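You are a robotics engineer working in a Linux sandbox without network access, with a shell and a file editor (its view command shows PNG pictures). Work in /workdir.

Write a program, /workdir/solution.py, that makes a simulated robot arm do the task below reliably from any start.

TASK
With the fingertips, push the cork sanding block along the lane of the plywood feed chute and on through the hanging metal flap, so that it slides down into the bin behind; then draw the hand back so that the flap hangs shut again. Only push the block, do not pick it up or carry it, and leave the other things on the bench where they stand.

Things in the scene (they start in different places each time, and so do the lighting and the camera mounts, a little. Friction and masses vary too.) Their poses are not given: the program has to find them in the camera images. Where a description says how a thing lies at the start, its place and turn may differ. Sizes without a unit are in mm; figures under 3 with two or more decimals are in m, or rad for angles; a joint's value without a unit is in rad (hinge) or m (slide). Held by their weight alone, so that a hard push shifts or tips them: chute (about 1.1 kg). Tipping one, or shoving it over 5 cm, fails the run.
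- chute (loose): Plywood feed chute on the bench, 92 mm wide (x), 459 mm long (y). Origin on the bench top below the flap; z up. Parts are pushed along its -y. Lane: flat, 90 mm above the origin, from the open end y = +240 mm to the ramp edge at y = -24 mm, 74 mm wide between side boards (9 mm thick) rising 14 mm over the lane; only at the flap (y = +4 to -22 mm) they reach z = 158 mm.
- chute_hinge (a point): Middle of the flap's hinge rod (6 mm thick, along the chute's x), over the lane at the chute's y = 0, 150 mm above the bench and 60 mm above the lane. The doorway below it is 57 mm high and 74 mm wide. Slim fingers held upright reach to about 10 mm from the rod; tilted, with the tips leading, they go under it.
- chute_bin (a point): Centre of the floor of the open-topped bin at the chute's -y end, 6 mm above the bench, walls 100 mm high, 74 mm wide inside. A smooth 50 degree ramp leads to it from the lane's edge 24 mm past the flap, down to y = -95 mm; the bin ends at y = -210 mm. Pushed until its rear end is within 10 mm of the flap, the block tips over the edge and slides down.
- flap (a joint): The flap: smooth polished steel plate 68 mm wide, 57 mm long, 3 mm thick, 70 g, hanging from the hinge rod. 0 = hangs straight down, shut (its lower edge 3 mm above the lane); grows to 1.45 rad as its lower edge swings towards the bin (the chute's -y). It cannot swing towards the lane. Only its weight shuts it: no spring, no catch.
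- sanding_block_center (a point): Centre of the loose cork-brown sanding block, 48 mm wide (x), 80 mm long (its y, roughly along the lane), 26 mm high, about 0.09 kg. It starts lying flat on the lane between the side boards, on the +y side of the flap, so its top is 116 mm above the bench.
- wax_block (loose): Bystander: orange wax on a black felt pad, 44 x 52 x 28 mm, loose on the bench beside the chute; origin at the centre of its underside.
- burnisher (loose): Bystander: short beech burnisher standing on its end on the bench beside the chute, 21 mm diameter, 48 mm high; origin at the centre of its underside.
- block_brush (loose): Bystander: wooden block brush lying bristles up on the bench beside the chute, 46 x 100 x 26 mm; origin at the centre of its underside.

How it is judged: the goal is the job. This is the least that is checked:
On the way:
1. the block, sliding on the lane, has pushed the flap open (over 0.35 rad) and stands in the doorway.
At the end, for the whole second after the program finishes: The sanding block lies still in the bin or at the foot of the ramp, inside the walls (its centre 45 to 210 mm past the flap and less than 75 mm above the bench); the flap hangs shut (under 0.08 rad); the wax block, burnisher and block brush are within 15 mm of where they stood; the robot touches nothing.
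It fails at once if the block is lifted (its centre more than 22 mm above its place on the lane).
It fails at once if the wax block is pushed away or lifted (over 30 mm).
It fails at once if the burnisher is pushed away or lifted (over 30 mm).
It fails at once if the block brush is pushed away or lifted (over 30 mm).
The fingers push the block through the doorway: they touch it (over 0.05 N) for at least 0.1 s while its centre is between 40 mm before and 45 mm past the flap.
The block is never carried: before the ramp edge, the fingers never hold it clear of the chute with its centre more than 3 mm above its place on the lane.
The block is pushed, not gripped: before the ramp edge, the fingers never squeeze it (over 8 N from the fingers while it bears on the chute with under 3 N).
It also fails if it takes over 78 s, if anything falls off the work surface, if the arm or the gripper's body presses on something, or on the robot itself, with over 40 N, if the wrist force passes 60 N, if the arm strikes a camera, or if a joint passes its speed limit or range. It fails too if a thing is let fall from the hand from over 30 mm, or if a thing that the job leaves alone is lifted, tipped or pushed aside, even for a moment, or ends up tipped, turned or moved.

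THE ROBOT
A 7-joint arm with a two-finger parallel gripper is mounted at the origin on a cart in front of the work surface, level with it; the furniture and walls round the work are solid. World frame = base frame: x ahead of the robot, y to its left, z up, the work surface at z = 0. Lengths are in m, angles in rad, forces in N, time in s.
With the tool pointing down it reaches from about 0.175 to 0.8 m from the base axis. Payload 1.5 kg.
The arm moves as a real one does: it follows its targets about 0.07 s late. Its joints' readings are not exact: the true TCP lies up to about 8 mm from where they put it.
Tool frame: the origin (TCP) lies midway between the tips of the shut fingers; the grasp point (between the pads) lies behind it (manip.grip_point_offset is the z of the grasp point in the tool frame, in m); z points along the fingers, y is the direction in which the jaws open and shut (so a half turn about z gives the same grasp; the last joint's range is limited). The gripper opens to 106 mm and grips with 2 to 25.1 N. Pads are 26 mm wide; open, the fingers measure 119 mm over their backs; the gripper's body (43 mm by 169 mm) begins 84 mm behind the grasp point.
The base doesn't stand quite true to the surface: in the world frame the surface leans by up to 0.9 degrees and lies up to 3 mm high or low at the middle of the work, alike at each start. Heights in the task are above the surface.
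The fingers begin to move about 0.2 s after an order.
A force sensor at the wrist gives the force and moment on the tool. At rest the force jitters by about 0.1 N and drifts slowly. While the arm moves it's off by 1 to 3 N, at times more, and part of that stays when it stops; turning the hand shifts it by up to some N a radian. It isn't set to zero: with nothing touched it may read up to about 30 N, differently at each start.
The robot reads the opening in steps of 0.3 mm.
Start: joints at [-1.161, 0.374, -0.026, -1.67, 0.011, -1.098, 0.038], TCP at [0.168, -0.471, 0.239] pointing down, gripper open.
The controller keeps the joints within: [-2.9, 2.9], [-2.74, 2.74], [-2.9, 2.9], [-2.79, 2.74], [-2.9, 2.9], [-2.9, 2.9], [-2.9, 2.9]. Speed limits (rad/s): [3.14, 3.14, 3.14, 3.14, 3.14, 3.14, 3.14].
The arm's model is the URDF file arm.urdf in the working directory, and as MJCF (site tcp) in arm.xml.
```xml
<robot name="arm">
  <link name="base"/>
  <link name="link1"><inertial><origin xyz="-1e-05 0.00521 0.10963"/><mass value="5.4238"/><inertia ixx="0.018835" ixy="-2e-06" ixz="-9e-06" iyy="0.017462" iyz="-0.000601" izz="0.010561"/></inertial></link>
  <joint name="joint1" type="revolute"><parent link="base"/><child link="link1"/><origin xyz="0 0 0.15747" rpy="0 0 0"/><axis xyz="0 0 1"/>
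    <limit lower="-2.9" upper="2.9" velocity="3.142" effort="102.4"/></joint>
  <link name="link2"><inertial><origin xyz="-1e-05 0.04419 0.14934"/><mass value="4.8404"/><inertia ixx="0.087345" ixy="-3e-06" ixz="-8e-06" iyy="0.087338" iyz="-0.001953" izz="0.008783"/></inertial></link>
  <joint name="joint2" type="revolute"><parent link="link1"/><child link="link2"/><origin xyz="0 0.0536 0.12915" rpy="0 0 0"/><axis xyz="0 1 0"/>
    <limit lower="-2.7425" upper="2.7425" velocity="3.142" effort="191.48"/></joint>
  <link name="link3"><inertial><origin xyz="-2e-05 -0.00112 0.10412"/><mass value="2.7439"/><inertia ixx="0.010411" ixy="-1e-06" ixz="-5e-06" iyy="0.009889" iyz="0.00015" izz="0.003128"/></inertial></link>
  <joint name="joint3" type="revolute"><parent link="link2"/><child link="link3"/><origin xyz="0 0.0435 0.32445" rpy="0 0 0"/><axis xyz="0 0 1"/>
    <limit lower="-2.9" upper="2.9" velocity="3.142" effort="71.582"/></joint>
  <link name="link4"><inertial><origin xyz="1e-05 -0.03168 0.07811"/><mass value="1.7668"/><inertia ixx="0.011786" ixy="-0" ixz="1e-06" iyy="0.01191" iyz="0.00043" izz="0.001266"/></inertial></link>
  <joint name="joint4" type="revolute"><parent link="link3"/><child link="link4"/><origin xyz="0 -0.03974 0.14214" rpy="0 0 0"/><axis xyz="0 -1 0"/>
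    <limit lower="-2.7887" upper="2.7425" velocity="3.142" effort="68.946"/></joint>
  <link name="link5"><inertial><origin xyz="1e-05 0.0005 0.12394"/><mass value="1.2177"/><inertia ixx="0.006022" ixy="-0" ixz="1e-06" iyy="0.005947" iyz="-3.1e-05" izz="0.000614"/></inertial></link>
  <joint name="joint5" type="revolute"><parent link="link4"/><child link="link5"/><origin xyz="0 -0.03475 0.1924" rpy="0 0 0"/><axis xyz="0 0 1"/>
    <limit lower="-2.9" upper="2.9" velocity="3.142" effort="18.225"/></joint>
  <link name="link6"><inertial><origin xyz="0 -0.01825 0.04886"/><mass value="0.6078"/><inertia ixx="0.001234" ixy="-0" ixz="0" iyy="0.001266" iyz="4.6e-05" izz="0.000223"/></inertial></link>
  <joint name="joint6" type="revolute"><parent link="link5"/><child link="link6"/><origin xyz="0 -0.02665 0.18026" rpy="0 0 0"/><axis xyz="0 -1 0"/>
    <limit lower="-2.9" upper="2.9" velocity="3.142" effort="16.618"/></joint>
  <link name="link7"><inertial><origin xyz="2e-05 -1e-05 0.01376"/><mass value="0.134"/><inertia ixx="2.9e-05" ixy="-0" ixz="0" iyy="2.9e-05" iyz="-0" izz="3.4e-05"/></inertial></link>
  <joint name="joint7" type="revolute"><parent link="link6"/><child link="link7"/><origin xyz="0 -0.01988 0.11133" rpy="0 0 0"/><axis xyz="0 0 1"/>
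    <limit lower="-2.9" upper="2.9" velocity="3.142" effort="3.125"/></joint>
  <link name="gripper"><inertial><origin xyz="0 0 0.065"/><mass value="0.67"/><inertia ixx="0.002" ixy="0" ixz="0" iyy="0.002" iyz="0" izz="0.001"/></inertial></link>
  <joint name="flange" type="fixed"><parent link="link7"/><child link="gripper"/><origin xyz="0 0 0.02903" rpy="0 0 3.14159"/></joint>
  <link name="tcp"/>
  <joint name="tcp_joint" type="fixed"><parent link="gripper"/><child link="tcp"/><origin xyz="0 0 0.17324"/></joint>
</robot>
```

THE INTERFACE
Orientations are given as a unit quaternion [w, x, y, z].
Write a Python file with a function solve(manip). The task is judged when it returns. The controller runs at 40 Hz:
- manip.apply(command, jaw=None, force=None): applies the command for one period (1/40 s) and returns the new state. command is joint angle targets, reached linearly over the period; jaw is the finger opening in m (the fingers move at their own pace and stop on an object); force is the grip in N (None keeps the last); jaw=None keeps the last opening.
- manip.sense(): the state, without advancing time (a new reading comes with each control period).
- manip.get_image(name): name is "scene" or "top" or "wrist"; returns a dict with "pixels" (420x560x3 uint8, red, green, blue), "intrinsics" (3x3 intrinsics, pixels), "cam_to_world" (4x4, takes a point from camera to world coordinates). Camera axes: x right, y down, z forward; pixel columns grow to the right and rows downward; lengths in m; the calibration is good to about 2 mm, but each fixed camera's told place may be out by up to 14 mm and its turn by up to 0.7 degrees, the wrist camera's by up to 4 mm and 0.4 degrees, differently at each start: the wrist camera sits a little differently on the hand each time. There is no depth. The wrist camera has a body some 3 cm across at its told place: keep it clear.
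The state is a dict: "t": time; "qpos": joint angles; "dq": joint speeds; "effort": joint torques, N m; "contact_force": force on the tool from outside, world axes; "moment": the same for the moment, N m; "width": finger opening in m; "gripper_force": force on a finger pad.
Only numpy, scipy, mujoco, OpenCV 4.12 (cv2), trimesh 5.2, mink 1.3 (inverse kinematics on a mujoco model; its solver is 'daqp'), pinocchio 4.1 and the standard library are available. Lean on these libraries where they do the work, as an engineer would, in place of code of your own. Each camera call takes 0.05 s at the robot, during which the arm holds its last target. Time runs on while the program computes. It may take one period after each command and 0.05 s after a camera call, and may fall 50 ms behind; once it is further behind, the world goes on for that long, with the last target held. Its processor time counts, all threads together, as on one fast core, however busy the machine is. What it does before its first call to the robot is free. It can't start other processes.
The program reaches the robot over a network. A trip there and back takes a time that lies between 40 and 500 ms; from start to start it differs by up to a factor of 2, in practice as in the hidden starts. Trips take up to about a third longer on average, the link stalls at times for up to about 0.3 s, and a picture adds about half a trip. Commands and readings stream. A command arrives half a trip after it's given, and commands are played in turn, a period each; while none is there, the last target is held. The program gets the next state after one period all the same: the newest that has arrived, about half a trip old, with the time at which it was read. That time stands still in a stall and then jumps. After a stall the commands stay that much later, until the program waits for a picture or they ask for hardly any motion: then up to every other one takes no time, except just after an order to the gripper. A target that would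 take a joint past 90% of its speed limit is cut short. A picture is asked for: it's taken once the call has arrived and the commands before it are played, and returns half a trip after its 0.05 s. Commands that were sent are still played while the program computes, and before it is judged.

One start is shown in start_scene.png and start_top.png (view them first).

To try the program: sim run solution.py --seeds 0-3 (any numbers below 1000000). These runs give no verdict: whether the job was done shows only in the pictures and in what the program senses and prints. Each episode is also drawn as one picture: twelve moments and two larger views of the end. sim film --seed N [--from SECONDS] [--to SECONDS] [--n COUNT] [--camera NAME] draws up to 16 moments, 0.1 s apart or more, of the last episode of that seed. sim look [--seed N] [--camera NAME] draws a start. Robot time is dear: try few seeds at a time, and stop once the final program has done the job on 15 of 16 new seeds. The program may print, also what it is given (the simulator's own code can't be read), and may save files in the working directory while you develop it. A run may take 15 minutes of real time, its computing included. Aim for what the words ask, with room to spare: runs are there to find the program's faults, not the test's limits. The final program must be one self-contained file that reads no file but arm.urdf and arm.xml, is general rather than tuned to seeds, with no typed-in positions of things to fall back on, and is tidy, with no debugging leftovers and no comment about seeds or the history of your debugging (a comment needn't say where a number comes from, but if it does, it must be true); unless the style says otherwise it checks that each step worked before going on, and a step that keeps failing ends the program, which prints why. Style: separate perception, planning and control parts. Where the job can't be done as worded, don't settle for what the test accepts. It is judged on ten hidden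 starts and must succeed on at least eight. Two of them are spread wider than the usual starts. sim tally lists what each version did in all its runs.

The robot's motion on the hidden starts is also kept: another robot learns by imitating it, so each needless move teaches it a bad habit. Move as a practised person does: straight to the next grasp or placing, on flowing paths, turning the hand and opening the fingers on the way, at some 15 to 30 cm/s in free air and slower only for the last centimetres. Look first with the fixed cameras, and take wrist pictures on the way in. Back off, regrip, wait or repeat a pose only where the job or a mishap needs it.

View /workdir/start_scene.png

View /workdir/start_top.png

```bash
cd /workdir; ls -la; cat arm.xml; sim --help; sim run --help; sim look --help; sim film --help; nproc
```

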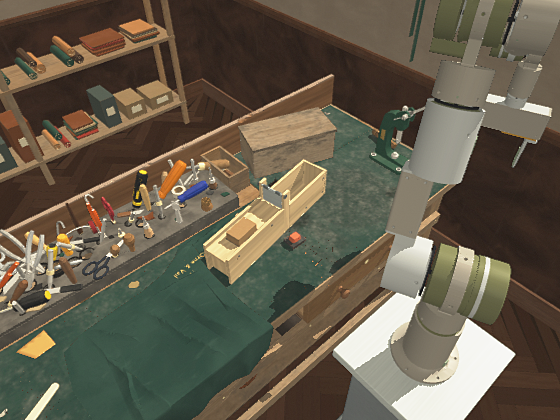

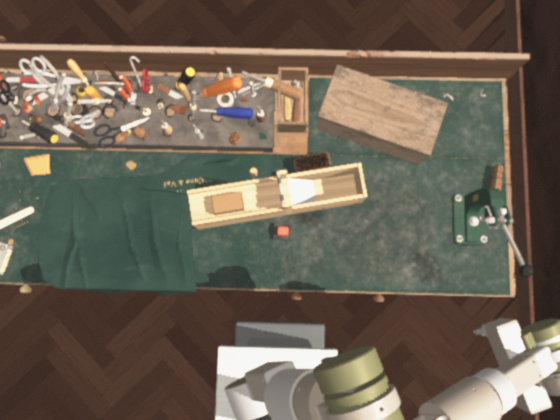

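```text
total 704
drwxr-xr-x  3 agent agent   4096 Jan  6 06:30 .
drwxr-xr-x 23 root  root    4096 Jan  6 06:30 ..
-rw-r--r--  1 agent agent   3473 Jan  1  1970 arm.urdf
-rw-r--r--  1 agent agent   2411 Jan  1  1970 arm.xml
drwxr-xr-x  2 agent agent   4096 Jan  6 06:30 pics
-rw-r--r--  1 agent agent 382510 Jan  1  1970 start_scene.png
-rw-r--r--  1 agent agent 311739 Jan  1  1970 start_top.png
<mujoco model="arm">
  <compiler angle="radian" eulerseq="XYZ"/>
  <worldbody>
    <body name="link1" pos="0 0 0.15747" euler="0 0 0">
      <joint name="joint1" axis="0 0 1" range="-2.9 2.9" armature="1.29"/>
      <inertial pos="-1e-05 0.00521 0.10963" mass="5.4238" fullinertia="0.018835 0.017462 0.010561 -2e-06 -9e-06 -0.000601"/>
      <body name="link2" pos="0 0.0536 0.12915" euler="0 0 0">
        <joint name="joint2" axis="0 1 0" range="-2.7425 2.7425" armature="3.12"/>
        <inertial pos="-1e-05 0.04419 0.14934" mass="4.8404" fullinertia="0.087345 0.087338 0.008783 -3e-06 -8e-06 -0.001953"/>
        <body name="link3" pos="0 0.0435 0.32445" euler="0 0 0">
          <joint name="joint3" axis="0 0 1" range="-2.9 2.9" armature="0.628"/>
          <inertial pos="-2e-05 -0.00112 0.10412" mass="2.7439" fullinertia="0.010411 0.009889 0.003128 -1e-06 -5e-06 0.00015"/>
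          <body name="link4" pos="0 -0.03974 0.14214" euler="0 0 0">
            <joint name="joint4" axis="0 -1 0" range="-2.7887 2.7425" armature="0.602"/>
            <inertial pos="1e-05 -0.03168 0.07811" mass="1.7668" fullinertia="0.011786 0.01191 0.001266 -0 1e-06 0.00043"/>
            <body name="link5" pos="0 -0.03475 0.1924" euler="0 0 0">
              <joint name="joint5" axis="0 0 1" range="-2.9 2.9" armature="0.112"/>
              <inertial pos="1e-05 0.0005 0.12394" mass="1.2177" fullinertia="0.006022 0.005947 0.000614 -0 1e-06 -3.1e-05"/>
              <body name="link6" pos="0 -0.02665 0.18026" euler="0 0 0">
                <joint name="joint6" axis="0 -1 0" range="-2.9 2.9" armature="0.106"/>
                <inertial pos="0 -0.01825 0.04886" mass="0.6078" fullinertia="0.001234 0.001266 0.000223 -0 0 4.6e-05"/>
                <body name="link7" pos="0 -0.01988 0.11133" euler="0 0 0">
                  <joint name="joint7" axis="0 0 1" range="-2.9 2.9" armature="0.00628"/>
                  <inertial pos="2e-05 -1e-05 0.01376" mass="0.134" fullinertia="2.9e-05 2.9e-05 3.4e-05 -0 0 -0"/>
                  <body name="gripper" pos="0 0 0.02903" euler="0 0 3.14159">
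                    <inertial pos="0 0 0.065" mass="0.67" diaginertia="0.002 0.002 0.001"/>
                    <site name="tcp" pos="0 0 0.17324"/>
                  </body>
                </body>
              </body>
            </body>
          </body>
        </body>
      </body>
    </body>
  </worldbody>
</mujoco>usage: sim [-h] {run,look,film,tally} ...

positional arguments:
  {run,look,film,tally}

options:
  -h, --help            show this help message and exit
usage: sim run [-h] [--seeds SEEDS] [--film] program

positional arguments:
  program

options:
  -h, --help     show this help message and exit
  --seeds SEEDS
  --film
usage: sim look [-h] [--seed SEED] [--camera CAMERA]

options:
  -h, --help       show this help message and exit
  --seed SEED
  --camera CAMERA
usage: sim film [-h] [--seed SEED] [--from START] [--to STOP] [--n N]
                [--camera CAMERA]

options:
  -h, --help       show this help message and exit
  --seed SEED
  --from START
  --to STOP
  --n N
  --camera CAMERA
4
```

```bash
cd /workdir; ls pics; for s in 0 1 2 3; do sim look --seed $s; done; sim look --seed 0 --camera wrist; ls -la pics .
```

```text
picture: /workdir/pics/look_1.png
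picture: /workdir/pics/look_2.png
picture: /workdir/pics/look_3.png
picture: /workdir/pics/look_4.png
picture: /workdir/pics/look_5.png
.:
total 704
drwxr-xr-x  3 agent agent   4096 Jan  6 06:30 .
drwxr-xr-x 23 root  root    4096 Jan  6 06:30 ..
-rw-r--r--  1 agent agent   3473 Jan  1  1970 arm.urdf
-rw-r--r--  1 agent agent   2411 Jan  1  1970 arm.xml
drwxr-xr-x  2 agent agent   4096 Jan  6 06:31 pics
-rw-r--r--  1 agent agent 382510 Jan  1  1970 start_scene.png
-rw-r--r--  1 agent agent 311739 Jan  1  1970 start_top.png

pics:
total 1816
drwxr-xr-x 2 agent agent   4096 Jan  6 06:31 .
drwxr-xr-x 3 agent agent   4096 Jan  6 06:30 ..
-rw-r--r-- 1 agent agent 361939 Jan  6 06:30 look_1.png
-rw-r--r-- 1 agent agent 388516 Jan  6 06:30 look_2.png
-rw-r--r-- 1 agent agent 382616 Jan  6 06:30 look_3.png
-rw-r--r-- 1 agent agent 379743 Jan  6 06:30 look_4.png
-rw-r--r-- 1 agent agent 330255 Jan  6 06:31 look_5.png
```

```bash
cd /workdir; cat > grab.py <<'E'
import numpy as np, pickle, time
def solve(manip):
    s=manip.sense()
    d={n:manip.get_image(n) for n in ("top","scene","wrist")}
    d['state']=s
    print(s, [a for a in dir(manip) if not a.startswith('_')], manip.grip_point_offset)
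    for n in ("top","scene","wrist"): print(n, np.round(d[n]['intrinsics'],1).tolist(), np.round(d[n]['cam_to_world'],3).tolist())
    pickle.dump(d,open(f'data/start_{time.time():.3f}.pkl','wb'))
E
mkdir -p data; sim run grab.py --seeds 0-7; ls data
python -c "
import cv2,numpy as np
I=[cv2.imread(f'pics/look_{i}.png') for i in range(1,6)]
print([i.shape for i in I])"
```

View /workdir/pics/look_5.png

```text
seed 0: ran (2.77 s)
  peaks (forces smoothed over 0.04 s; joint_speed as a share of its limit): {'wrist_N': 0.1, 'joint_speed': 0.0}
  printed:
    {'t': 0.0, 'qpos': array([-1.16059101,  0.38085246, -0.02515228, -1.66962066,  0.01274387,
           -1.09849941,  0.0378089 ]), 'dq': array([-3.22359634e-03,  1.58438302e-03, -2.12016946e-03, -7.60992529e-04,
            4.51571187e-04,  2.09773044e-03,  9.43585823e-05]), 'effort': array([-2.29918834e-01, -2.37297050e+01, -1.76417570e+00,  1.03876167e+01,
           -6.65392822e-01,  1.52622236e-02,  2.76600563e-02]), 'contact_force': array([  8.49927159,  16.61454039, -27.84714806]), 'moment': array([ 0.5357695 , -0.02430464,  0.14571207]), 'gripper_force': 0.0, 'width': 0.10594999999999999} ['Unreachable', 'apply', 'get_image', 'grip_point_offset', 'sense'] -0.0115
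    top [[521.2, 0.0, 278.7], [0.0, 521.2, 208.1], [0.0, 0.0, 1.0]] [[-0.003, -0.987, 0.159, 0.31], [-1.0, 0.002, -0.008, 0.024], [0.007, -0.159, -0.987, 1.412], [0.0, 0.0, 0.0, 1.0]]
    scene [[443.5, 0.0, 280.7], [0.0, 443.5, 203.4], [0.0, 0.0, 1.0]] [[-0.689, -0.507, 0.517, -0.166], [-0.724, 0.507, -0.468, 0.563], [-0.024, -0.697, -0.717, 0.997], [0.0, 0.0, 0.0, 1.0]]
    wrist [[361.9, 0.0, 280.9], [0.0, 361.9, 205.8], [0.0, 0.0, 1.0]] [[-0.942, -0.323, -0.095, 0.194], [-0.337, 0.901, 0.274, -0.543], [-0.002, 0.29, -0.957, 0.387], [0.0, 0.0, 0.0, 1.0]]
seed 1: ran (3.57 s)
  peaks (forces smoothed over 0.04 s; joint_speed as a share of its limit): {'wrist_N': 0.1, 'joint_speed': 0.0}
  printed:
    {'t': 0.0, 'qpos': array([-1.16058717,  0.38085598, -0.02515764, -1.66962449,  0.01274495,
           -1.09848925,  0.03780131]), 'dq': array([-3.08357881e-03,  1.93997740e-03, -2.93368907e-04,  6.73442794e-05,
            5.71763174e-04,  1.37093017e-03,  3.68678434e-04]), 'effort': array([ -0.22588797, -23.69971155,  -1.74975674,  10.42332059,
            -0.63867502,   0.02678182,   0.02719044]), 'contact_force': array([  2.55124443, -15.6402455 ,  -7.17539772]), 'moment': array([ 0.04380063, -0.01860651,  0.02793523]), 'gripper_force': 0.0, 'width': 0.10594999999999999} ['Unreachable', 'apply', 'get_image', 'grip_point_offset', 'sense'] -0.0115
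    top [[521.2, 0.0, 278.7], [0.0, 521.2, 208.1], [0.0, 0.0, 1.0]] [[-0.019, -0.991, 0.136, 0.3], [-1.0, 0.018, -0.007, 0.016], [0.005, -0.136, -0.991, 1.401], [0.0, 0.0, 0.0, 1.0]]
    scene [[443.5, 0.0, 280.7], [0.0, 443.5, 203.4], [0.0, 0.0, 1.0]] [[-0.65, -0.535, 0.54, -0.147], [-0.759, 0.468, -0.452, 0.584], [-0.011, -0.704, -0.711, 0.992], [0.0, 0.0, 0.0, 1.0]]
    wrist [[361.9, 0.0, 280.9], [0.0, 361.9, 205.8], [0.0, 0.0, 1.0]] [[-0.942, -0.323, -0.095, 0.194], [-0.337, 0.901, 0.274, -0.543], [-0.002, 0.29, -0.957, 0.387], [0.0, 0.0, 0.0, 1.0]]
seed 2: ran (2.73 s)
  peaks (forces smoothed over 0.04 s; joint_speed as a share of its limit): {'wrist_N': 0.1, 'joint_speed': 0.0}
  printed:
    {'t': 0.0, 'qpos': array([-1.160582  ,  0.38085611, -0.02515517, -1.66962102,  0.01274078,
           -1.09848617,  0.03780387]), 'dq': array([-1.66921026e-03,  2.32201024e-03, -7.53365476e-04, -1.45904362e-03,
            4.53562293e-04,  8.82366996e-04,  7.26985848e-05]), 'effort': array([-2.30459927e-01, -2.37272422e+01, -1.79458436e+00,  1.03872896e+01,
           -6.57175791e-01,  1.72978378e-02, -4.78262586e-03]), 'contact_force': array([ -0.63297474,  -6.12342227, -23.84474232]), 'moment': array([ 0.14657239, -0.35006129,  0.08376126]), 'gripper_force': 0.0, 'width': 0.10594999999999999} ['Unreachable', 'apply', 'get_image', 'grip_point_offset', 'sense'] -0.0115
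    top [[521.2, 0.0, 278.7], [0.0, 521.2, 208.1], [0.0, 0.0, 1.0]] [[-0.03, -0.987, 0.159, 0.292], [-1.0, 0.031, -0.001, 0.005], [-0.004, -0.159, -0.987, 1.439], [0.0, 0.0, 0.0, 1.0]]
    scene [[443.5, 0.0, 280.7], [0.0, 443.5, 203.4], [0.0, 0.0, 1.0]] [[-0.659, -0.534, 0.529, -0.174], [-0.752, 0.476, -0.456, 0.569], [-0.008, -0.699, -0.716, 0.997], [0.0, 0.0, 0.0, 1.0]]
    wrist [[361.9, 0.0, 280.9], [0.0, 361.9, 205.8], [0.0, 0.0, 1.0]] [[-0.942, -0.323, -0.095, 0.194], [-0.337, 0.901, 0.274, -0.543], [-0.002, 0.29, -0.957, 0.387], [0.0, 0.0, 0.0, 1.0]]
seed 3: ran (3.18 s)
  peaks (forces smoothed over 0.04 s; joint_speed as a share of its limit): {'wrist_N': 0.1, 'joint_speed': 0.0}
  printed:
    {'t': 0.0, 'qpos': array([-1.16058573,  0.38085542, -0.025159  , -1.66962146,  0.01275012,
           -1.09849127,  0.03780508]), 'dq': array([-2.16901456e-03,  2.51098520e-03, -1.51613807e-03, -1.23610636e-03,
           -1.03298652e-05,  6.15322594e-05, -5.21674060e-05]), 'effort': array([ -0.20000874, -23.71443391,  -1.7789251 ,  10.35989794,
            -0.65795557,   0.0347068 ,   0.03345021]), 'contact_force': array([ 7.7816898 , -0.14731694,  0.50008401]), 'moment': array([-0.00996218, -0.10599767,  0.05430724]), 'gripper_force': 0.0, 'width': 0.10594999999999999} ['Unreachable', 'apply', 'get_image', 'grip_point_offset', 'sense'] -0.0115
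    top [[521.2, 0.0, 278.7], [0.0, 521.2, 208.1], [0.0, 0.0, 1.0]] [[-0.012, -0.99, 0.143, 0.307], [-1.0, 0.011, -0.008, 0.005], [0.006, -0.143, -0.99, 1.432], [0.0, 0.0, 0.0, 1.0]]
    scene [[443.5, 0.0, 280.7], [0.0, 443.5, 203.4], [0.0, 0.0, 1.0]] [[-0.639, -0.553, 0.535, -0.161], [-0.769, 0.446, -0.458, 0.583], [0.014, -0.704, -0.71, 1.002], [0.0, 0.0, 0.0, 1.0]]
    wrist [[361.9, 0.0, 280.9], [0.0, 361.9, 205.8], [0.0, 0.0, 1.0]] [[-0.942, -0.323, -0.095, 0.194], [-0.337, 0.901, 0.274, -0.543], [-0.002, 0.29, -0.957, 0.387], [0.0, 0.0, 0.0, 1.0]]
seed 4: ran (3.46 s)
  peaks (forces smoothed over 0.04 s; joint_speed as a share of its limit): {'wrist_N': 0.1, 'joint_speed': 0.0}
  printed:
    {'t': 0.0, 'qpos': array([-1.16058627,  0.38085614, -0.02515625, -1.66961838,  0.01274576,
           -1.09849153,  0.03779675]), 'dq': array([-2.54293281e-03,  1.55573472e-03, -1.76676189e-03, -5.35171721e-04,
            3.56902412e-04,  4.52325660e-04, -5.46500106e-05]), 'effort': array([-2.19696249e-01, -2.37515160e+01, -1.78988569e+00,  1.03927900e+01,
           -6.71599969e-01,  5.67836335e-02, -1.20485407e-02]), 'contact_force': array([-19.23528914,  -1.50325234,  -5.87905621]), 'moment': array([-0.06826644,  0.51681966,  0.15730391]), 'gripper_force': 0.0, 'width': 0.10594999999999999} ['Unreachable', 'apply', 'get_image', 'grip_point_offset', 'sense'] -0.0115
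    top [[521.2, 0.0, 278.7], [0.0, 521.2, 208.1], [0.0, 0.0, 1.0]] [[-0.038, -0.986, 0.161, 0.304], [-0.999, 0.036, -0.014, 0.013], [0.008, -0.162, -0.987, 1.394], [0.0, 0.0, 0.0, 1.0]]
    scene [[443.5, 0.0, 280.7], [0.0, 443.5, 203.4], [0.0, 0.0, 1.0]] [[-0.661, -0.54, 0.52, -0.156], [-0.75, 0.472, -0.464, 0.591], [0.005, -0.697, -0.717, 1.021], [0.0, 0.0, 0.0, 1.0]]
    wrist [[361.9, 0.0, 280.9], [0.0, 361.9, 205.8], [0.0, 0.0, 1.0]] [[-0.942, -0.323, -0.095, 0.194], [-0.337, 0.901, 0.274, -0.543], [-0.002, 0.29, -0.957, 0.387], [0.0, 0.0, 0.0, 1.0]]
seed 5: ran (3.43 s)
  peaks (forces smoothed over 0.04 s; joint_speed as a share of its limit): {'wrist_N': 0.1, 'joint_speed': 0.0}
  printed:
    {'t': 0.0, 'qpos': array([-1.16058544,  0.38085207, -0.02515725, -1.66962731,  0.01274649,
           -1.09849636,  0.03779559]), 'dq': array([-0.00273573,  0.00113217, -0.00103601, -0.00077592,  0.00041173,
           -0.00056351, -0.0006098 ]), 'effort': array([-2.07186047e-01, -2.37588009e+01, -1.76239619e+00,  1.03460921e+01,
           -6.77012362e-01,  9.84900770e-03,  3.98999388e-02]), 'contact_force': array([  3.91798529, -19.58424099,  -3.78736231]), 'moment': array([-1.32888446, -0.14950517, -0.57591066]), 'gripper_force': 0.0, 'width': 0.10594999999999999} ['Unreachable', 'apply', 'get_image', 'grip_point_offset', 'sense'] -0.0115
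    top [[521.2, 0.0, 278.7], [0.0, 521.2, 208.1], [0.0, 0.0, 1.0]] [[-0.025, -0.985, 0.168, 0.28], [-1.0, 0.024, -0.011, 0.012], [0.007, -0.169, -0.986, 1.426], [0.0, 0.0, 0.0, 1.0]]
    scene [[443.5, 0.0, 280.7], [0.0, 443.5, 203.4], [0.0, 0.0, 1.0]] [[-0.654, -0.52, 0.55, -0.156], [-0.757, 0.456, -0.468, 0.596], [-0.008, -0.722, -0.692, 0.995], [0.0, 0.0, 0.0, 1.0]]
    wrist [[361.9, 0.0, 280.9], [0.0, 361.9, 205.8], [0.0, 0.0, 1.0]] [[-0.942, -0.323, -0.095, 0.194], [-0.337, 0.901, 0.274, -0.543], [-0.002, 0.29, -0.957, 0.387], [0.0, 0.0, 0.0, 1.0]]
seed 6: ran (2.98 s)
  peaks (forces smoothed over 0.04 s; joint_speed as a share of its limit): {'wrist_N': 0.1, 'joint_speed': 0.0}
  printed:
    {'t': 0.0, 'qpos': array([-1.16059135,  0.38085144, -0.02515739, -1.66962311,  0.0127395 ,
           -1.09848683,  0.03780223]), 'dq': array([-2.20296933e-03,  1.48077715e-03, -1.63273237e-03, -4.64347494e-04,
            1.84553518e-04,  3.93826327e-04,  3.60271298e-05]), 'effort': array([-1.94260329e-01, -2.37012658e+01, -1.76289568e+00,  1.03929973e+01,
           -6.90265713e-01,  3.26720919e-02,  6.24958184e-03]), 'contact_force': array([-8.78794155, 22.02127329,  2.47442933]), 'moment': array([ 0.68239908,  0.34553408, -0.65049654]), 'gripper_force': 0.0, 'width': 0.10594999999999999} ['Unreachable', 'apply', 'get_image', 'grip_point_offset', 'sense'] -0.0115
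    top [[521.2, 0.0, 278.7], [0.0, 521.2, 208.1], [0.0, 0.0, 1.0]] [[0.027, -0.988, 0.155, 0.284], [-1.0, -0.028, -0.005, -0.005], [0.009, -0.155, -0.988, 1.433], [0.0, 0.0, 0.0, 1.0]]
    scene [[443.5, 0.0, 280.7], [0.0, 443.5, 203.4], [0.0, 0.0, 1.0]] [[-0.673, -0.512, 0.534, -0.147], [-0.739, 0.488, -0.464, 0.598], [-0.023, -0.707, -0.707, 1.021], [0.0, 0.0, 0.0, 1.0]]
    wrist [[361.9, 0.0, 280.9], [0.0, 361.9, 205.8], [0.0, 0.0, 1.0]] [[-0.942, -0.323, -0.095, 0.194], [-0.337, 0.901, 0.274, -0.543], [-0.002, 0.29, -0.957, 0.387], [0.0, 0.0, 0.0, 1.0]]
seed 7: ran (3.07 s)
  peaks (forces smoothed over 0.04 s; joint_speed as a share of its limit): {'wrist_N': 0.1, 'joint_speed': 0.0}
  printed:
    {'t': 0.0, 'qpos': array([-1.16058995,  0.38085627, -0.02515821, -1.66962879,  0.01274579,
           -1.09849512,  0.03780203]), 'dq': array([-0.00222275,  0.00206498, -0.00054142, -0.00130975,  0.00034251,
            0.00101873, -0.00041321]), 'effort': array([-1.68375204e-01, -2.37480398e+01, -1.81277945e+00,  1.04207531e+01,
           -6.73805258e-01, -1.69838158e-02,  2.98645130e-02]), 'contact_force': array([  4.61063359, -15.48246256,   1.74757403]), 'moment': array([-0.37541308, -0.12073682, -0.13682877]), 'gripper_force': 0.0, 'width': 0.10594999999999999} ['Unreachable', 'apply', 'get_image', 'grip_point_offset', 'sense'] -0.0115
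    top [[521.2, 0.0, 278.7], [0.0, 521.2, 208.1], [0.0, 0.0, 1.0]] [[-0.013, -0.989, 0.15, 0.299], [-0.999, 0.008, -0.033, 0.021], [0.031, -0.15, -0.988, 1.4], [0.0, 0.0, 0.0, 1.0]]
    scene [[443.5, 0.0, 280.7], [0.0, 443.5, 203.4], [0.0, 0.0, 1.0]] [[-0.662, -0.513, 0.547, -0.182], [-0.75, 0.464, -0.471, 0.576], [-0.013, -0.722, -0.691, 0.989], [0.0, 0.0, 0.0, 1.0]]
    wrist [[361.9, 0.0, 280.9], [0.0, 361.9, 205.8], [0.0, 0.0, 1.0]] [[-0.942, -0.323, -0.095, 0.194], [-0.337, 0.901, 0.274, -0.543], [-0.002, 0.29, -0.957, 0.387], [0.0, 0.0, 0.0, 1.0]]
8 run
start_1799217087.973.pkl
start_1799217088.248.pkl
start_1799217088.504.pkl
start_1799217089.008.pkl
start_1799217098.976.pkl
start_1799217098.998.pkl
start_1799217099.324.pkl
start_1799217100.037.pkl
[(420, 560, 3), (420, 560, 3), (420, 560, 3), (420, 560, 3), (420, 560, 3)]
```

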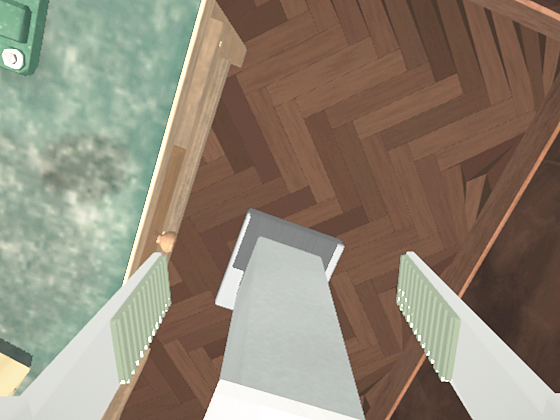

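```bash
cd /workdir; cat > m.py <<'E'
import cv2,numpy as np,pickle,glob
D=[pickle.load(open(f,'rb')) for f in sorted(glob.glob('data/start_*'))]
for n,box in (('top',(120,280,150,410)),('scene',(130,310,160,380))):
    T=[cv2.resize(d[n]['pixels'][box[0]:box[1],box[2]:box[3],::-1],None,fx=2.5,fy=2.5,interpolation=cv2.INTER_CUBIC) for d in D]
    cv2.imwrite(f'pics/m_{n}.png',np.vstack([np.hstack(T[i:i+2]) for i in range(0,8,2)]))
E
python m.py
```

View /workdir/pics/m_top.png

View /workdir/pics/m_scene.png

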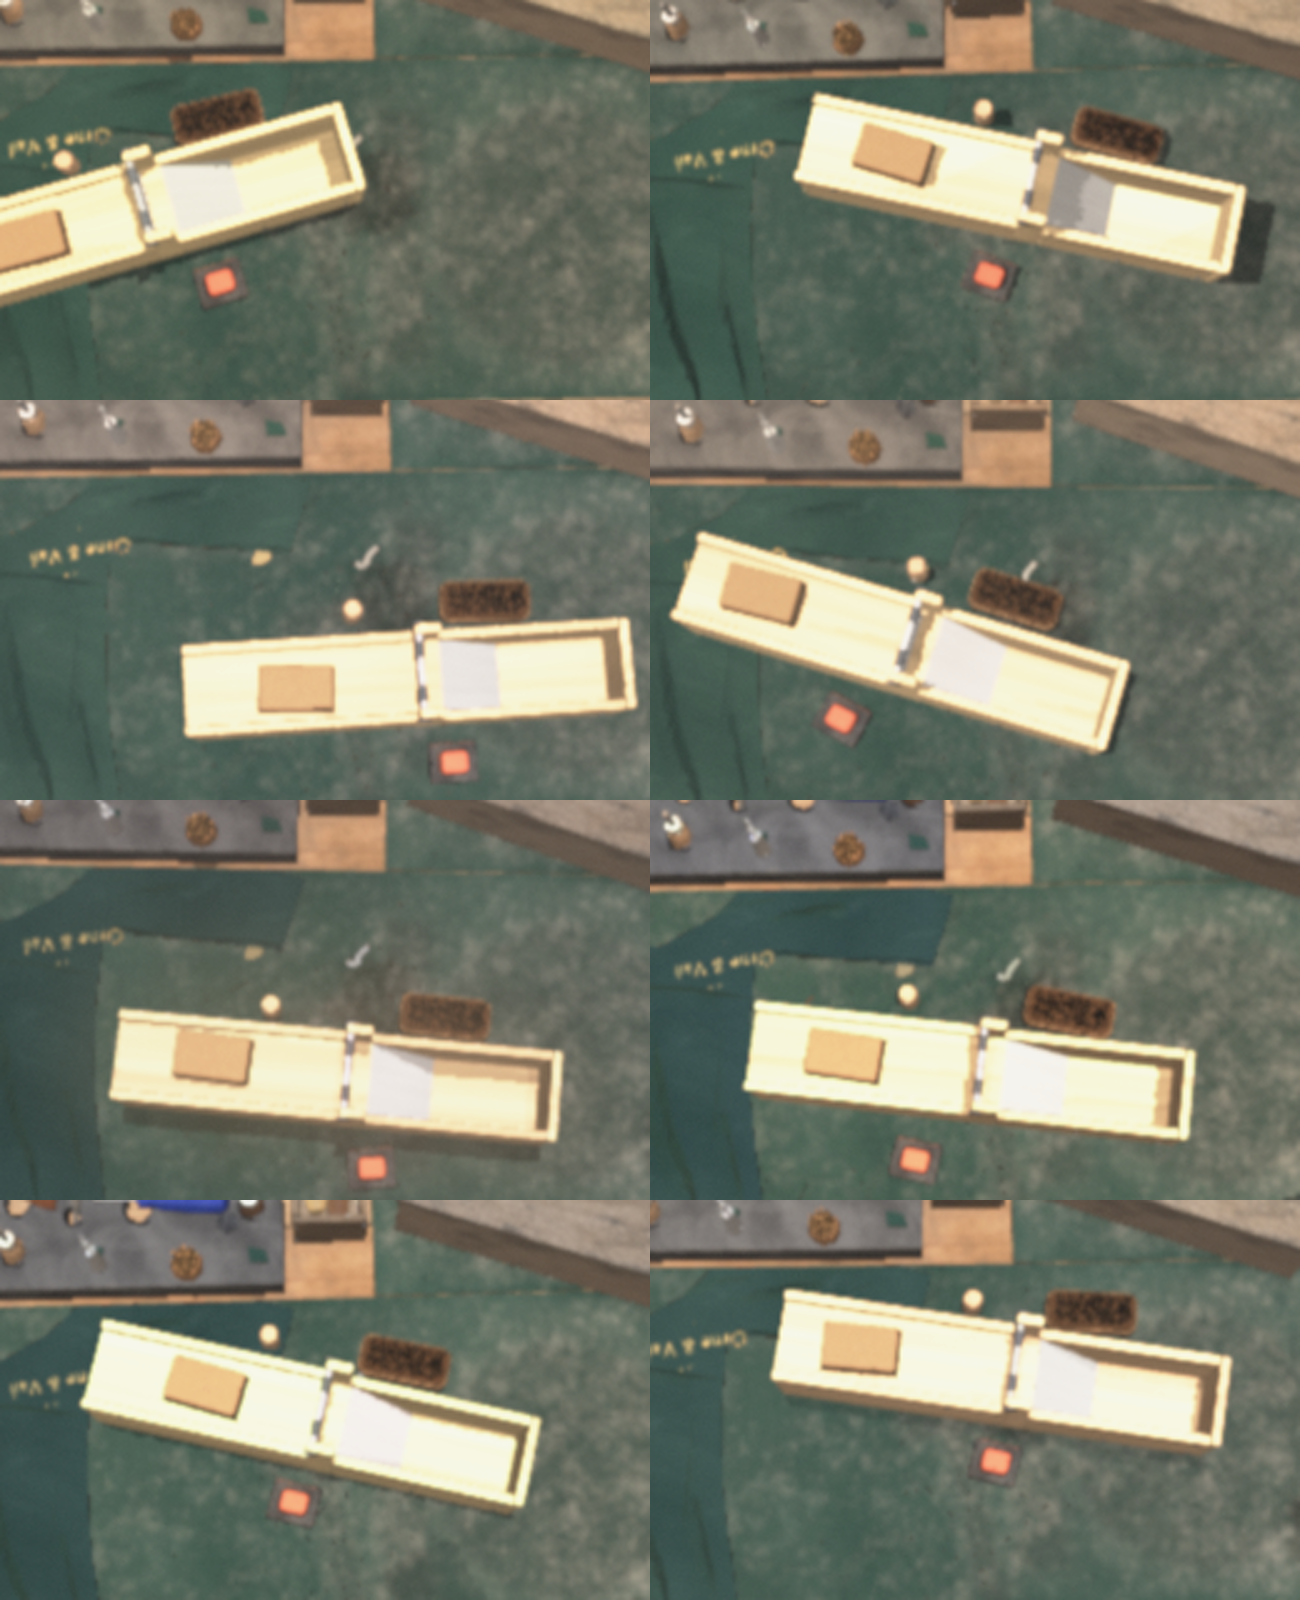

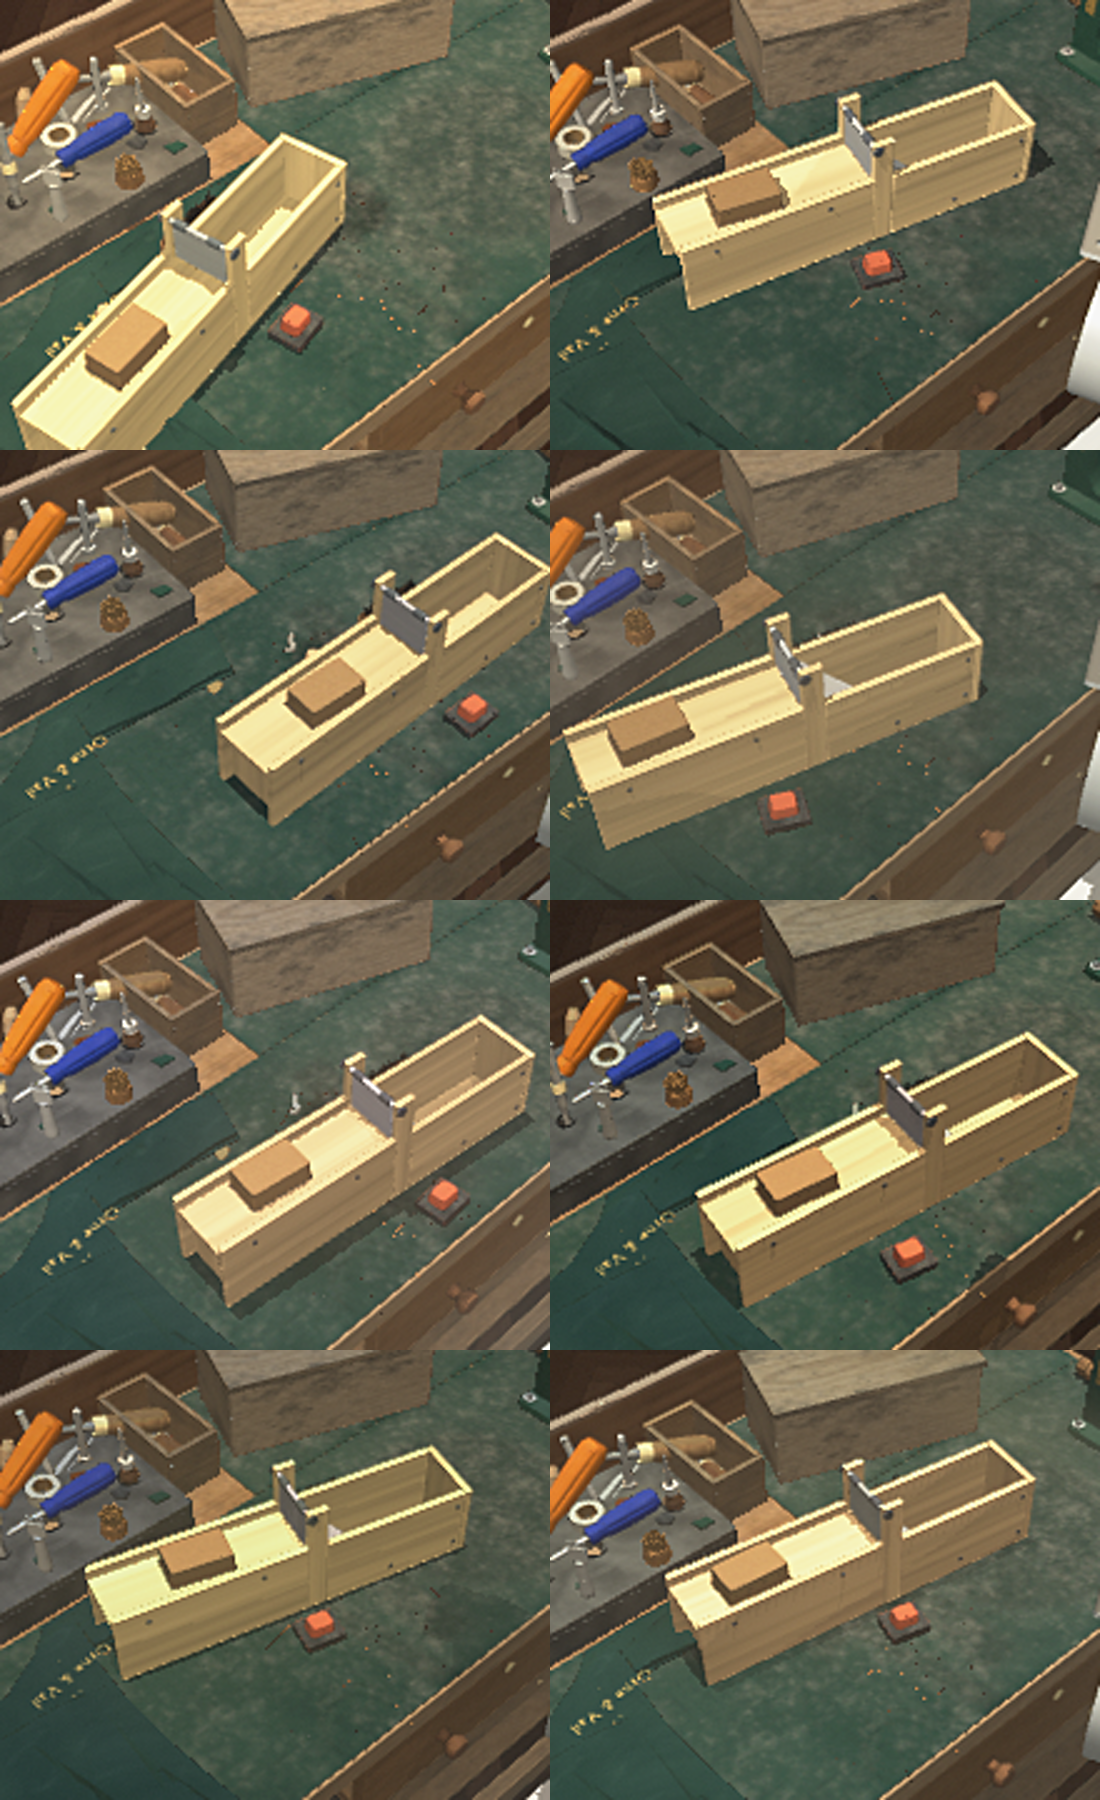

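```bash
cd /workdir; cat > m2.py <<'E'
import cv2,numpy as np,pickle,glob,mujoco
np.set_printoptions(precision=4,suppress=True)
D=[pickle.load(open(f,'rb')) for f in sorted(glob.glob('data/start_*'))]
m=mujoco.MjModel.from_xml_path('arm.xml');d=mujoco.MjData(m)
for e in D[:3]:
    d.qpos[:]=e['state']['qpos'];mujoco.mj_kinematics(m,d)
    T=np.eye(4);T[:3,:3]=d.site_xmat[0].reshape(3,3);T[:3,3]=d.site_xpos[0]
    print(T);print(np.linalg.inv(T)@e['wrist']['cam_to_world'])
T=[cv2.resize(np.hstack([e['wrist']['pixels'][230:420,60:200,::-1],e['wrist']['pixels'][230:420,370:510,::-1]]),None,fx=2.5,fy=2.5,interpolation=cv2.INTER_CUBIC) for e in D]
cv2.imwrite('pics/m_w.png',np.vstack([np.hstack(T[i:i+2]) for i in range(0,8,2)]))
E
python m2.py
```

View /workdir/pics/m_w.png

```text
[[ 0.3365 -0.9417 -0.0009  0.169 ]
 [-0.9417 -0.3365  0.0075 -0.4702]
 [-0.0073 -0.0017 -1.      0.2349]
 [ 0.      0.      0.      1.    ]]
[[ 0.0002 -0.9591 -0.283   0.0762]
 [ 1.      0.0004 -0.0006  0.0005]
 [ 0.0007 -0.283   0.9591 -0.1528]
 [ 0.      0.      0.      1.    ]]
[[ 0.3365 -0.9417 -0.0009  0.169 ]
 [-0.9417 -0.3365  0.0074 -0.4702]
 [-0.0073 -0.0017 -1.      0.2349]
 [ 0.      0.      0.      1.    ]]
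[[ 0.0001 -0.9591 -0.283   0.0762]
 [ 1.      0.0003 -0.0006  0.0005]
 [ 0.0007 -0.283   0.9591 -0.1528]
 [ 0.      0.      0.      1.    ]]
[[ 0.3365 -0.9417 -0.0009  0.169 ]
 [-0.9417 -0.3365  0.0075 -0.4702]
 [-0.0073 -0.0017 -1.      0.2349]
 [ 0.      0.      0.      1.    ]]
[[ 0.0002 -0.9591 -0.283   0.0762]
 [ 1.      0.0004 -0.0006  0.0005]
 [ 0.0007 -0.283   0.9591 -0.1528]
 [ 0.      0.      0.      1.    ]]
```

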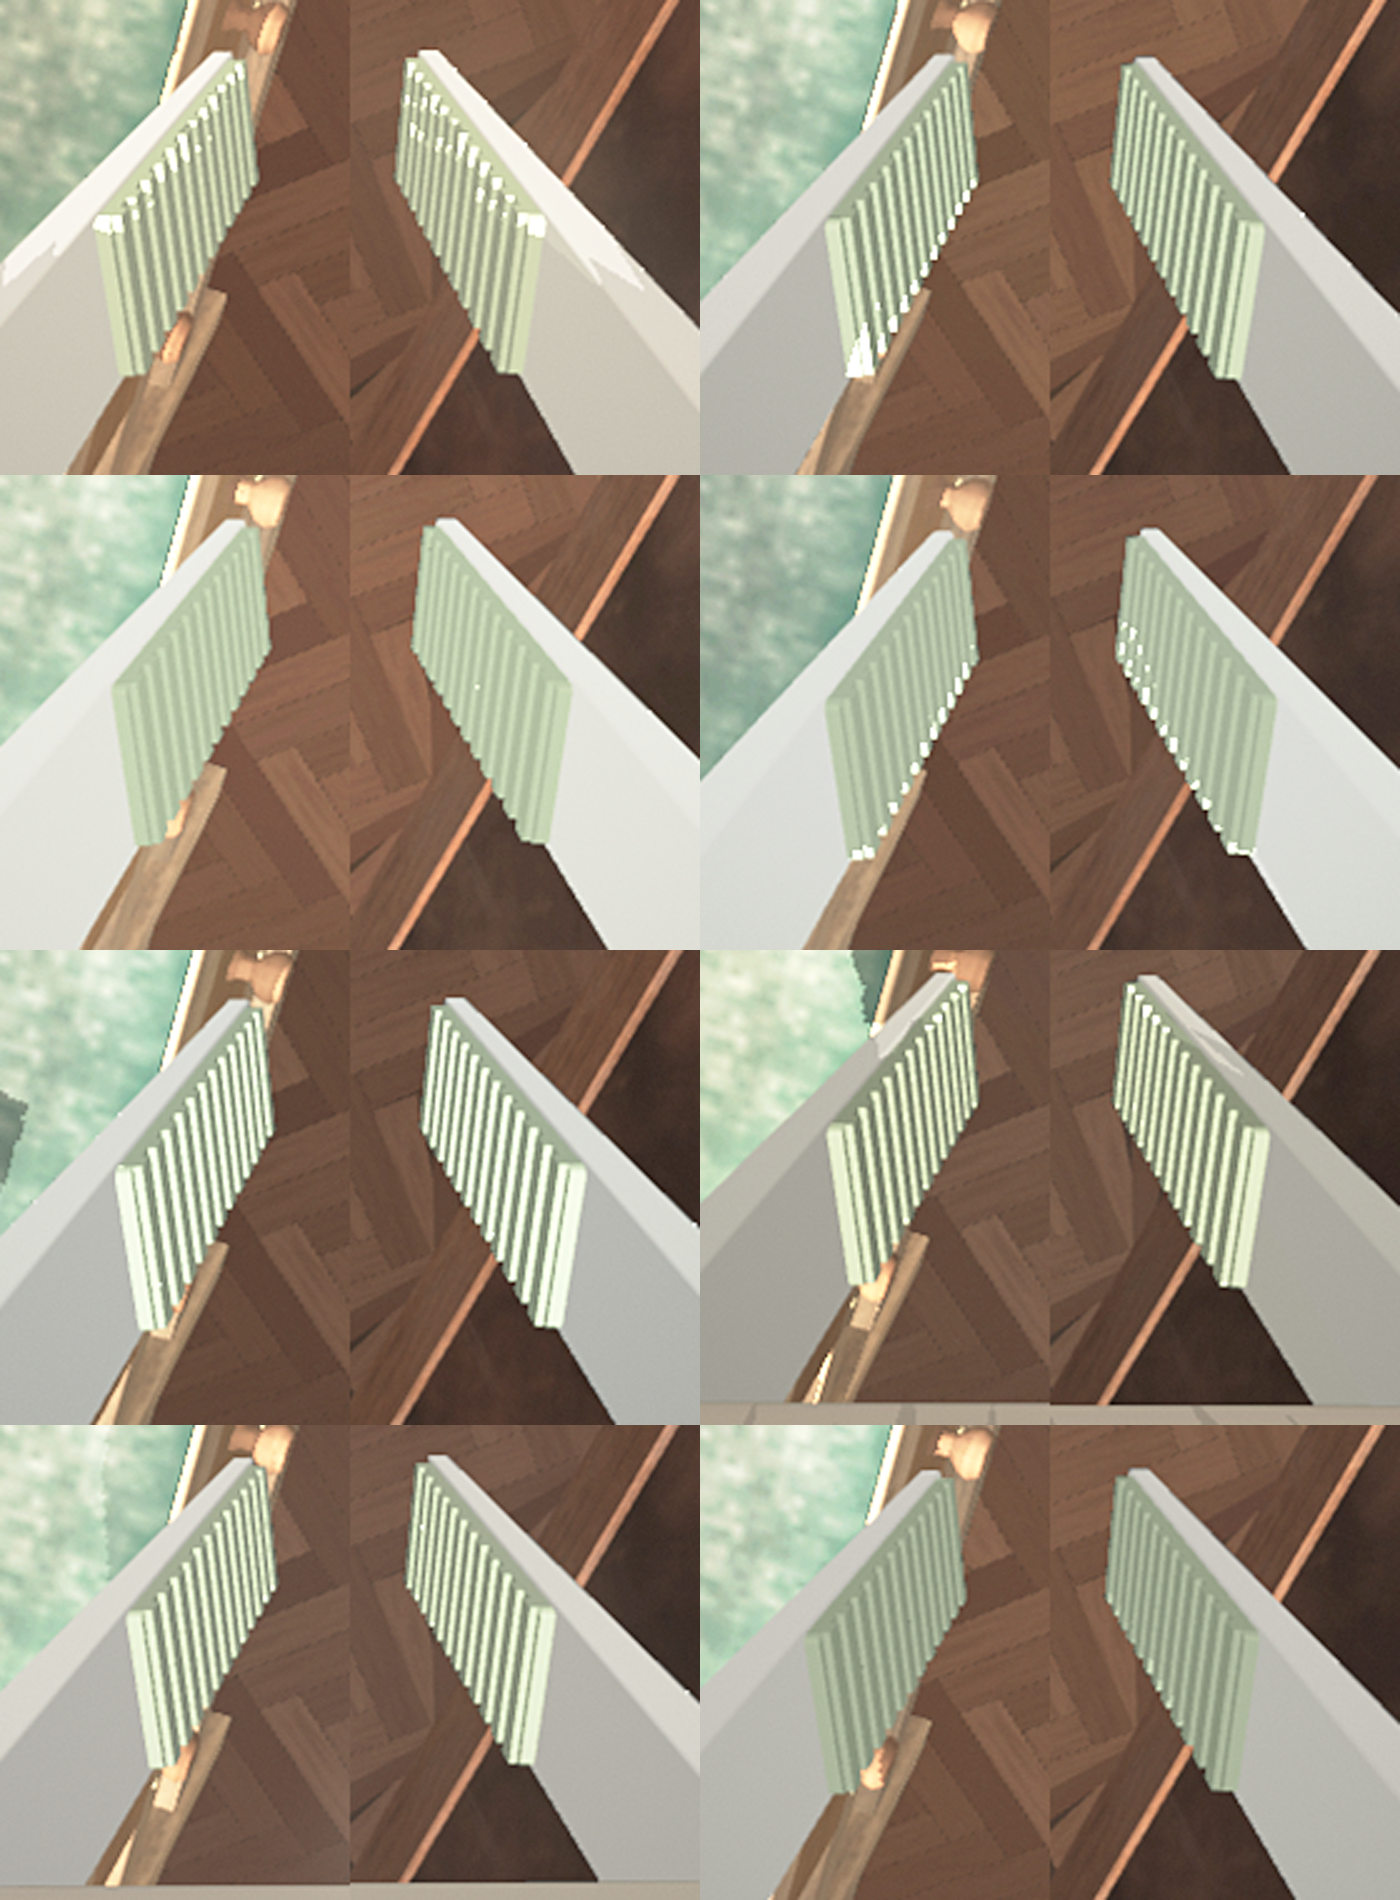

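```bash
cd /workdir; cat > dev0.py <<'E'
import cv2, mink, mujoco, numpy as np, pickle, time
from scipy.spatial.transform import Rotation as Rot, Slerp
DT=1/40
def pose(R,p):
    T=np.eye(4);T[:3,:3]=R;T[:3,3]=p;return T
def planar(x,y,yaw): return pose(Rot.from_euler('z',yaw).as_matrix(),[x,y,0])
def rectify(img,frame,z,xs,ys):
    M=img['intrinsics']@(np.linalg.inv(img['cam_to_world'])@frame)[:3]
    A=np.array([[xs[1]-xs[0],0,xs[0]],[0,ys[1]-ys[0],ys[0]],[0,0,z],[0,0,1]])
    return cv2.warpPerspective(img['pixels'],M@A,(len(xs),len(ys)),flags=cv2.INTER_LINEAR|cv2.WARP_INVERSE_MAP)
def coarse(img):
    st=.005;g=np.arange(-.6,.6,st);best=(-1,)
    red=dict(img,pixels=np.ascontiguousarray(img['pixels'][...,0]))
    for yaw in np.radians(np.arange(-90,90,2.5)):
        F=planar(.45,0,yaw);v=rectify(red,F,.104,g,g).astype(np.float32)
        a=cv2.boxFilter(v,-1,(19,91),normalize=False);b=cv2.boxFilter(v,-1,(29,101),normalize=False)
        s=a/(19*91)-(b-a)/(29*101-19*91)
        _,m,_,(i,j)=cv2.minMaxLoc(s)
        if m>best[0]: best=(m,F@planar(g[i],g[j],0))
    out=[]
    for flip in (0,np.pi):
        F=best[1]@planar(0,0,flip)@planar(0,-.0105,0)
        v=rectify(img,F,.06,np.arange(-.02,.02,.004),np.arange(-.08,-.04,.004)).astype(float)
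        out.append((np.mean(v[...,2]/(v[...,0]+1)),F))
    print(best[0],[o[0] for o in out])
    return max(out,key=lambda o:o[0])[1]
def block(img,F):
    xs=np.arange(-.06,.0601,.002);ys=np.arange(0,.26,.002)
    v=rectify(img,F,.116,xs,ys)[...,2].astype(np.float32)
    s=cv2.blur(v,(23,39))[25:-25,20:-20]
    _,_,(i,j),_=cv2.minMaxLoc(s);return xs[i+20],ys[j+25]
def tool(F,p,tilt):
    s,c=np.sin(tilt),np.cos(tilt)
    z=np.array([0,-s,-c]);x=np.array([0,-c,s])
    return F@pose(np.c_[x,np.cross(z,x),z],p)
model=mujoco.MjModel.from_xml_path('arm.xml')
conf=mink.Configuration(model)
task=mink.FrameTask('tcp','site',1.,.3,lm_damping=1e-3);post=mink.PostureTask(model,[1e-4,1e-4,1e-2,1e-4,1e-4,1e-4,1e-4])
def fk(q):
    conf.update(q);return conf.get_transform_frame_to_world('tcp','site').as_matrix()
def ik(T,q,n=2):
    conf.update(q);task.set_target(mink.SE3.from_matrix(T))
    for _ in range(n): conf.integrate_inplace(mink.solve_ik(conf,[task,post],1.,'daqp',1e-6),1.)
    return conf.q.copy()
def solve(manip):
    s=manip.sense();D={n:manip.get_image(n) for n in ('top','scene','wrist')};D['s0']=s
    t=time.process_time();F=coarse(D['top']);b=block(D['top'],F);print(F[:2,3],np.degrees(np.arctan2(F[1,0],F[0,0])),b,time.process_time()-t)
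    q=s['qpos'].copy();post.set_target(q);T0=fk(q)
    T1=tool(F,[0,b[1]+.04+.025,.18],np.radians(40))
    P=np.array([T0[:3,3],T0[:3,3]*.65+T1[:3,3]*.35+[0,0,.04],T0[:3,3]*.2+T1[:3,3]*.8+[0,0,.07],T1[:3,3]])
    sl=Slerp([0,1],Rot.from_matrix([T0[:3,:3],T1[:3,:3]]));N=150;log=[]
    for k in range(1,N+1):
        u=k/N;u=u*u*(3-2*u)
        p=np.array([(1-u)**3,3*u*(1-u)**2,3*u*u*(1-u),u**3])@P
        q=ik(pose(sl(u).as_matrix(),p),q);s=manip.apply(q,jaw=.02);log.append((q,s))
    D['h1']=manip.get_image('wrist');D['s1']=manip.sense()
    for k in range(30): s=manip.apply(q);log.append((q,s))
    D['h2']=manip.get_image('wrist');D['s2']=manip.sense();D['top2']=manip.get_image('top');D['scene2']=manip.get_image('scene')
    print(q.round(3),(s['qpos']-q).round(4),(fk(q)-T1)[:3,3],(fk(s['qpos'])-T1)[:3,3])
    D.update(F=F,b=b,log=log)
    pickle.dump(D,open(f'data/hover_{time.time():.3f}.pkl','wb'))
E
python - <<'E'
from dev0 import *
import glob
for f in sorted(glob.glob('data/start_*')):
    d=pickle.load(open(f,'rb'));t=time.process_time();F=coarse(d['top']);print(F[:2,3],np.degrees(np.arctan2(F[1,0],F[0,0])),block(d['top'],F),time.process_time()-t)
E
```

```text
136.96484375 [np.float64(0.9263214249826516), np.float64(0.7529364910821922)]
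[0.49918722 0.18348261] 15.000000000000002 (np.float64(-0.007999999999999952), np.float64(0.122)) 0.08688202099999986
118.0998764038086 [np.float64(0.9067814862945908), np.float64(0.8485601447573725)]
[ 0.54352823 -0.05663674] -15.000000000000002 (np.float64(-0.003999999999999948), np.float64(0.14)) 0.0784586679999999
130.31324768066406 [np.float64(0.9554775660381756), np.float64(0.7251058151926086)]
[ 0.43939803 -0.10105864] 2.5 (np.float64(-0.007999999999999952), np.float64(0.124)) 0.07634306700000004
135.3099822998047 [np.float64(0.9429782658192002), np.float64(0.8475000000000001)]
[0.49598751 0.07934355] -17.5 (np.float64(0.004000000000000059), np.float64(0.152)) 0.07661693500000011
119.63619995117188 [np.float64(0.9568288981394159), np.float64(0.8139679830213014)]
[ 0.43694402 -0.03449335] -5.0 (np.float64(-0.0019999999999999463), np.float64(0.134)) 0.07952032599999992
134.11746215820312 [np.float64(0.9618709142193462), np.float64(0.8739516129032258)]
[ 0.4535867 -0.0110628] -7.499999999999999 (np.float64(-0.0019999999999999463), np.float64(0.14)) 0.07922230599999991
135.78875732421875 [np.float64(0.9642009291521485), np.float64(0.7584657592386987)]
[ 0.52136768 -0.00411141] -15.000000000000002 (np.float64(-0.0019999999999999463), np.float64(0.11800000000000001)) 0.08055325900000021
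124.73445129394531 [np.float64(0.9668114833739128), np.float64(0.9219758064516129)]
[ 0.54550382 -0.06304181] -9.999999999999998 (np.float64(-0.00599999999999995), np.float64(0.154)) 0.08015491600000013
```

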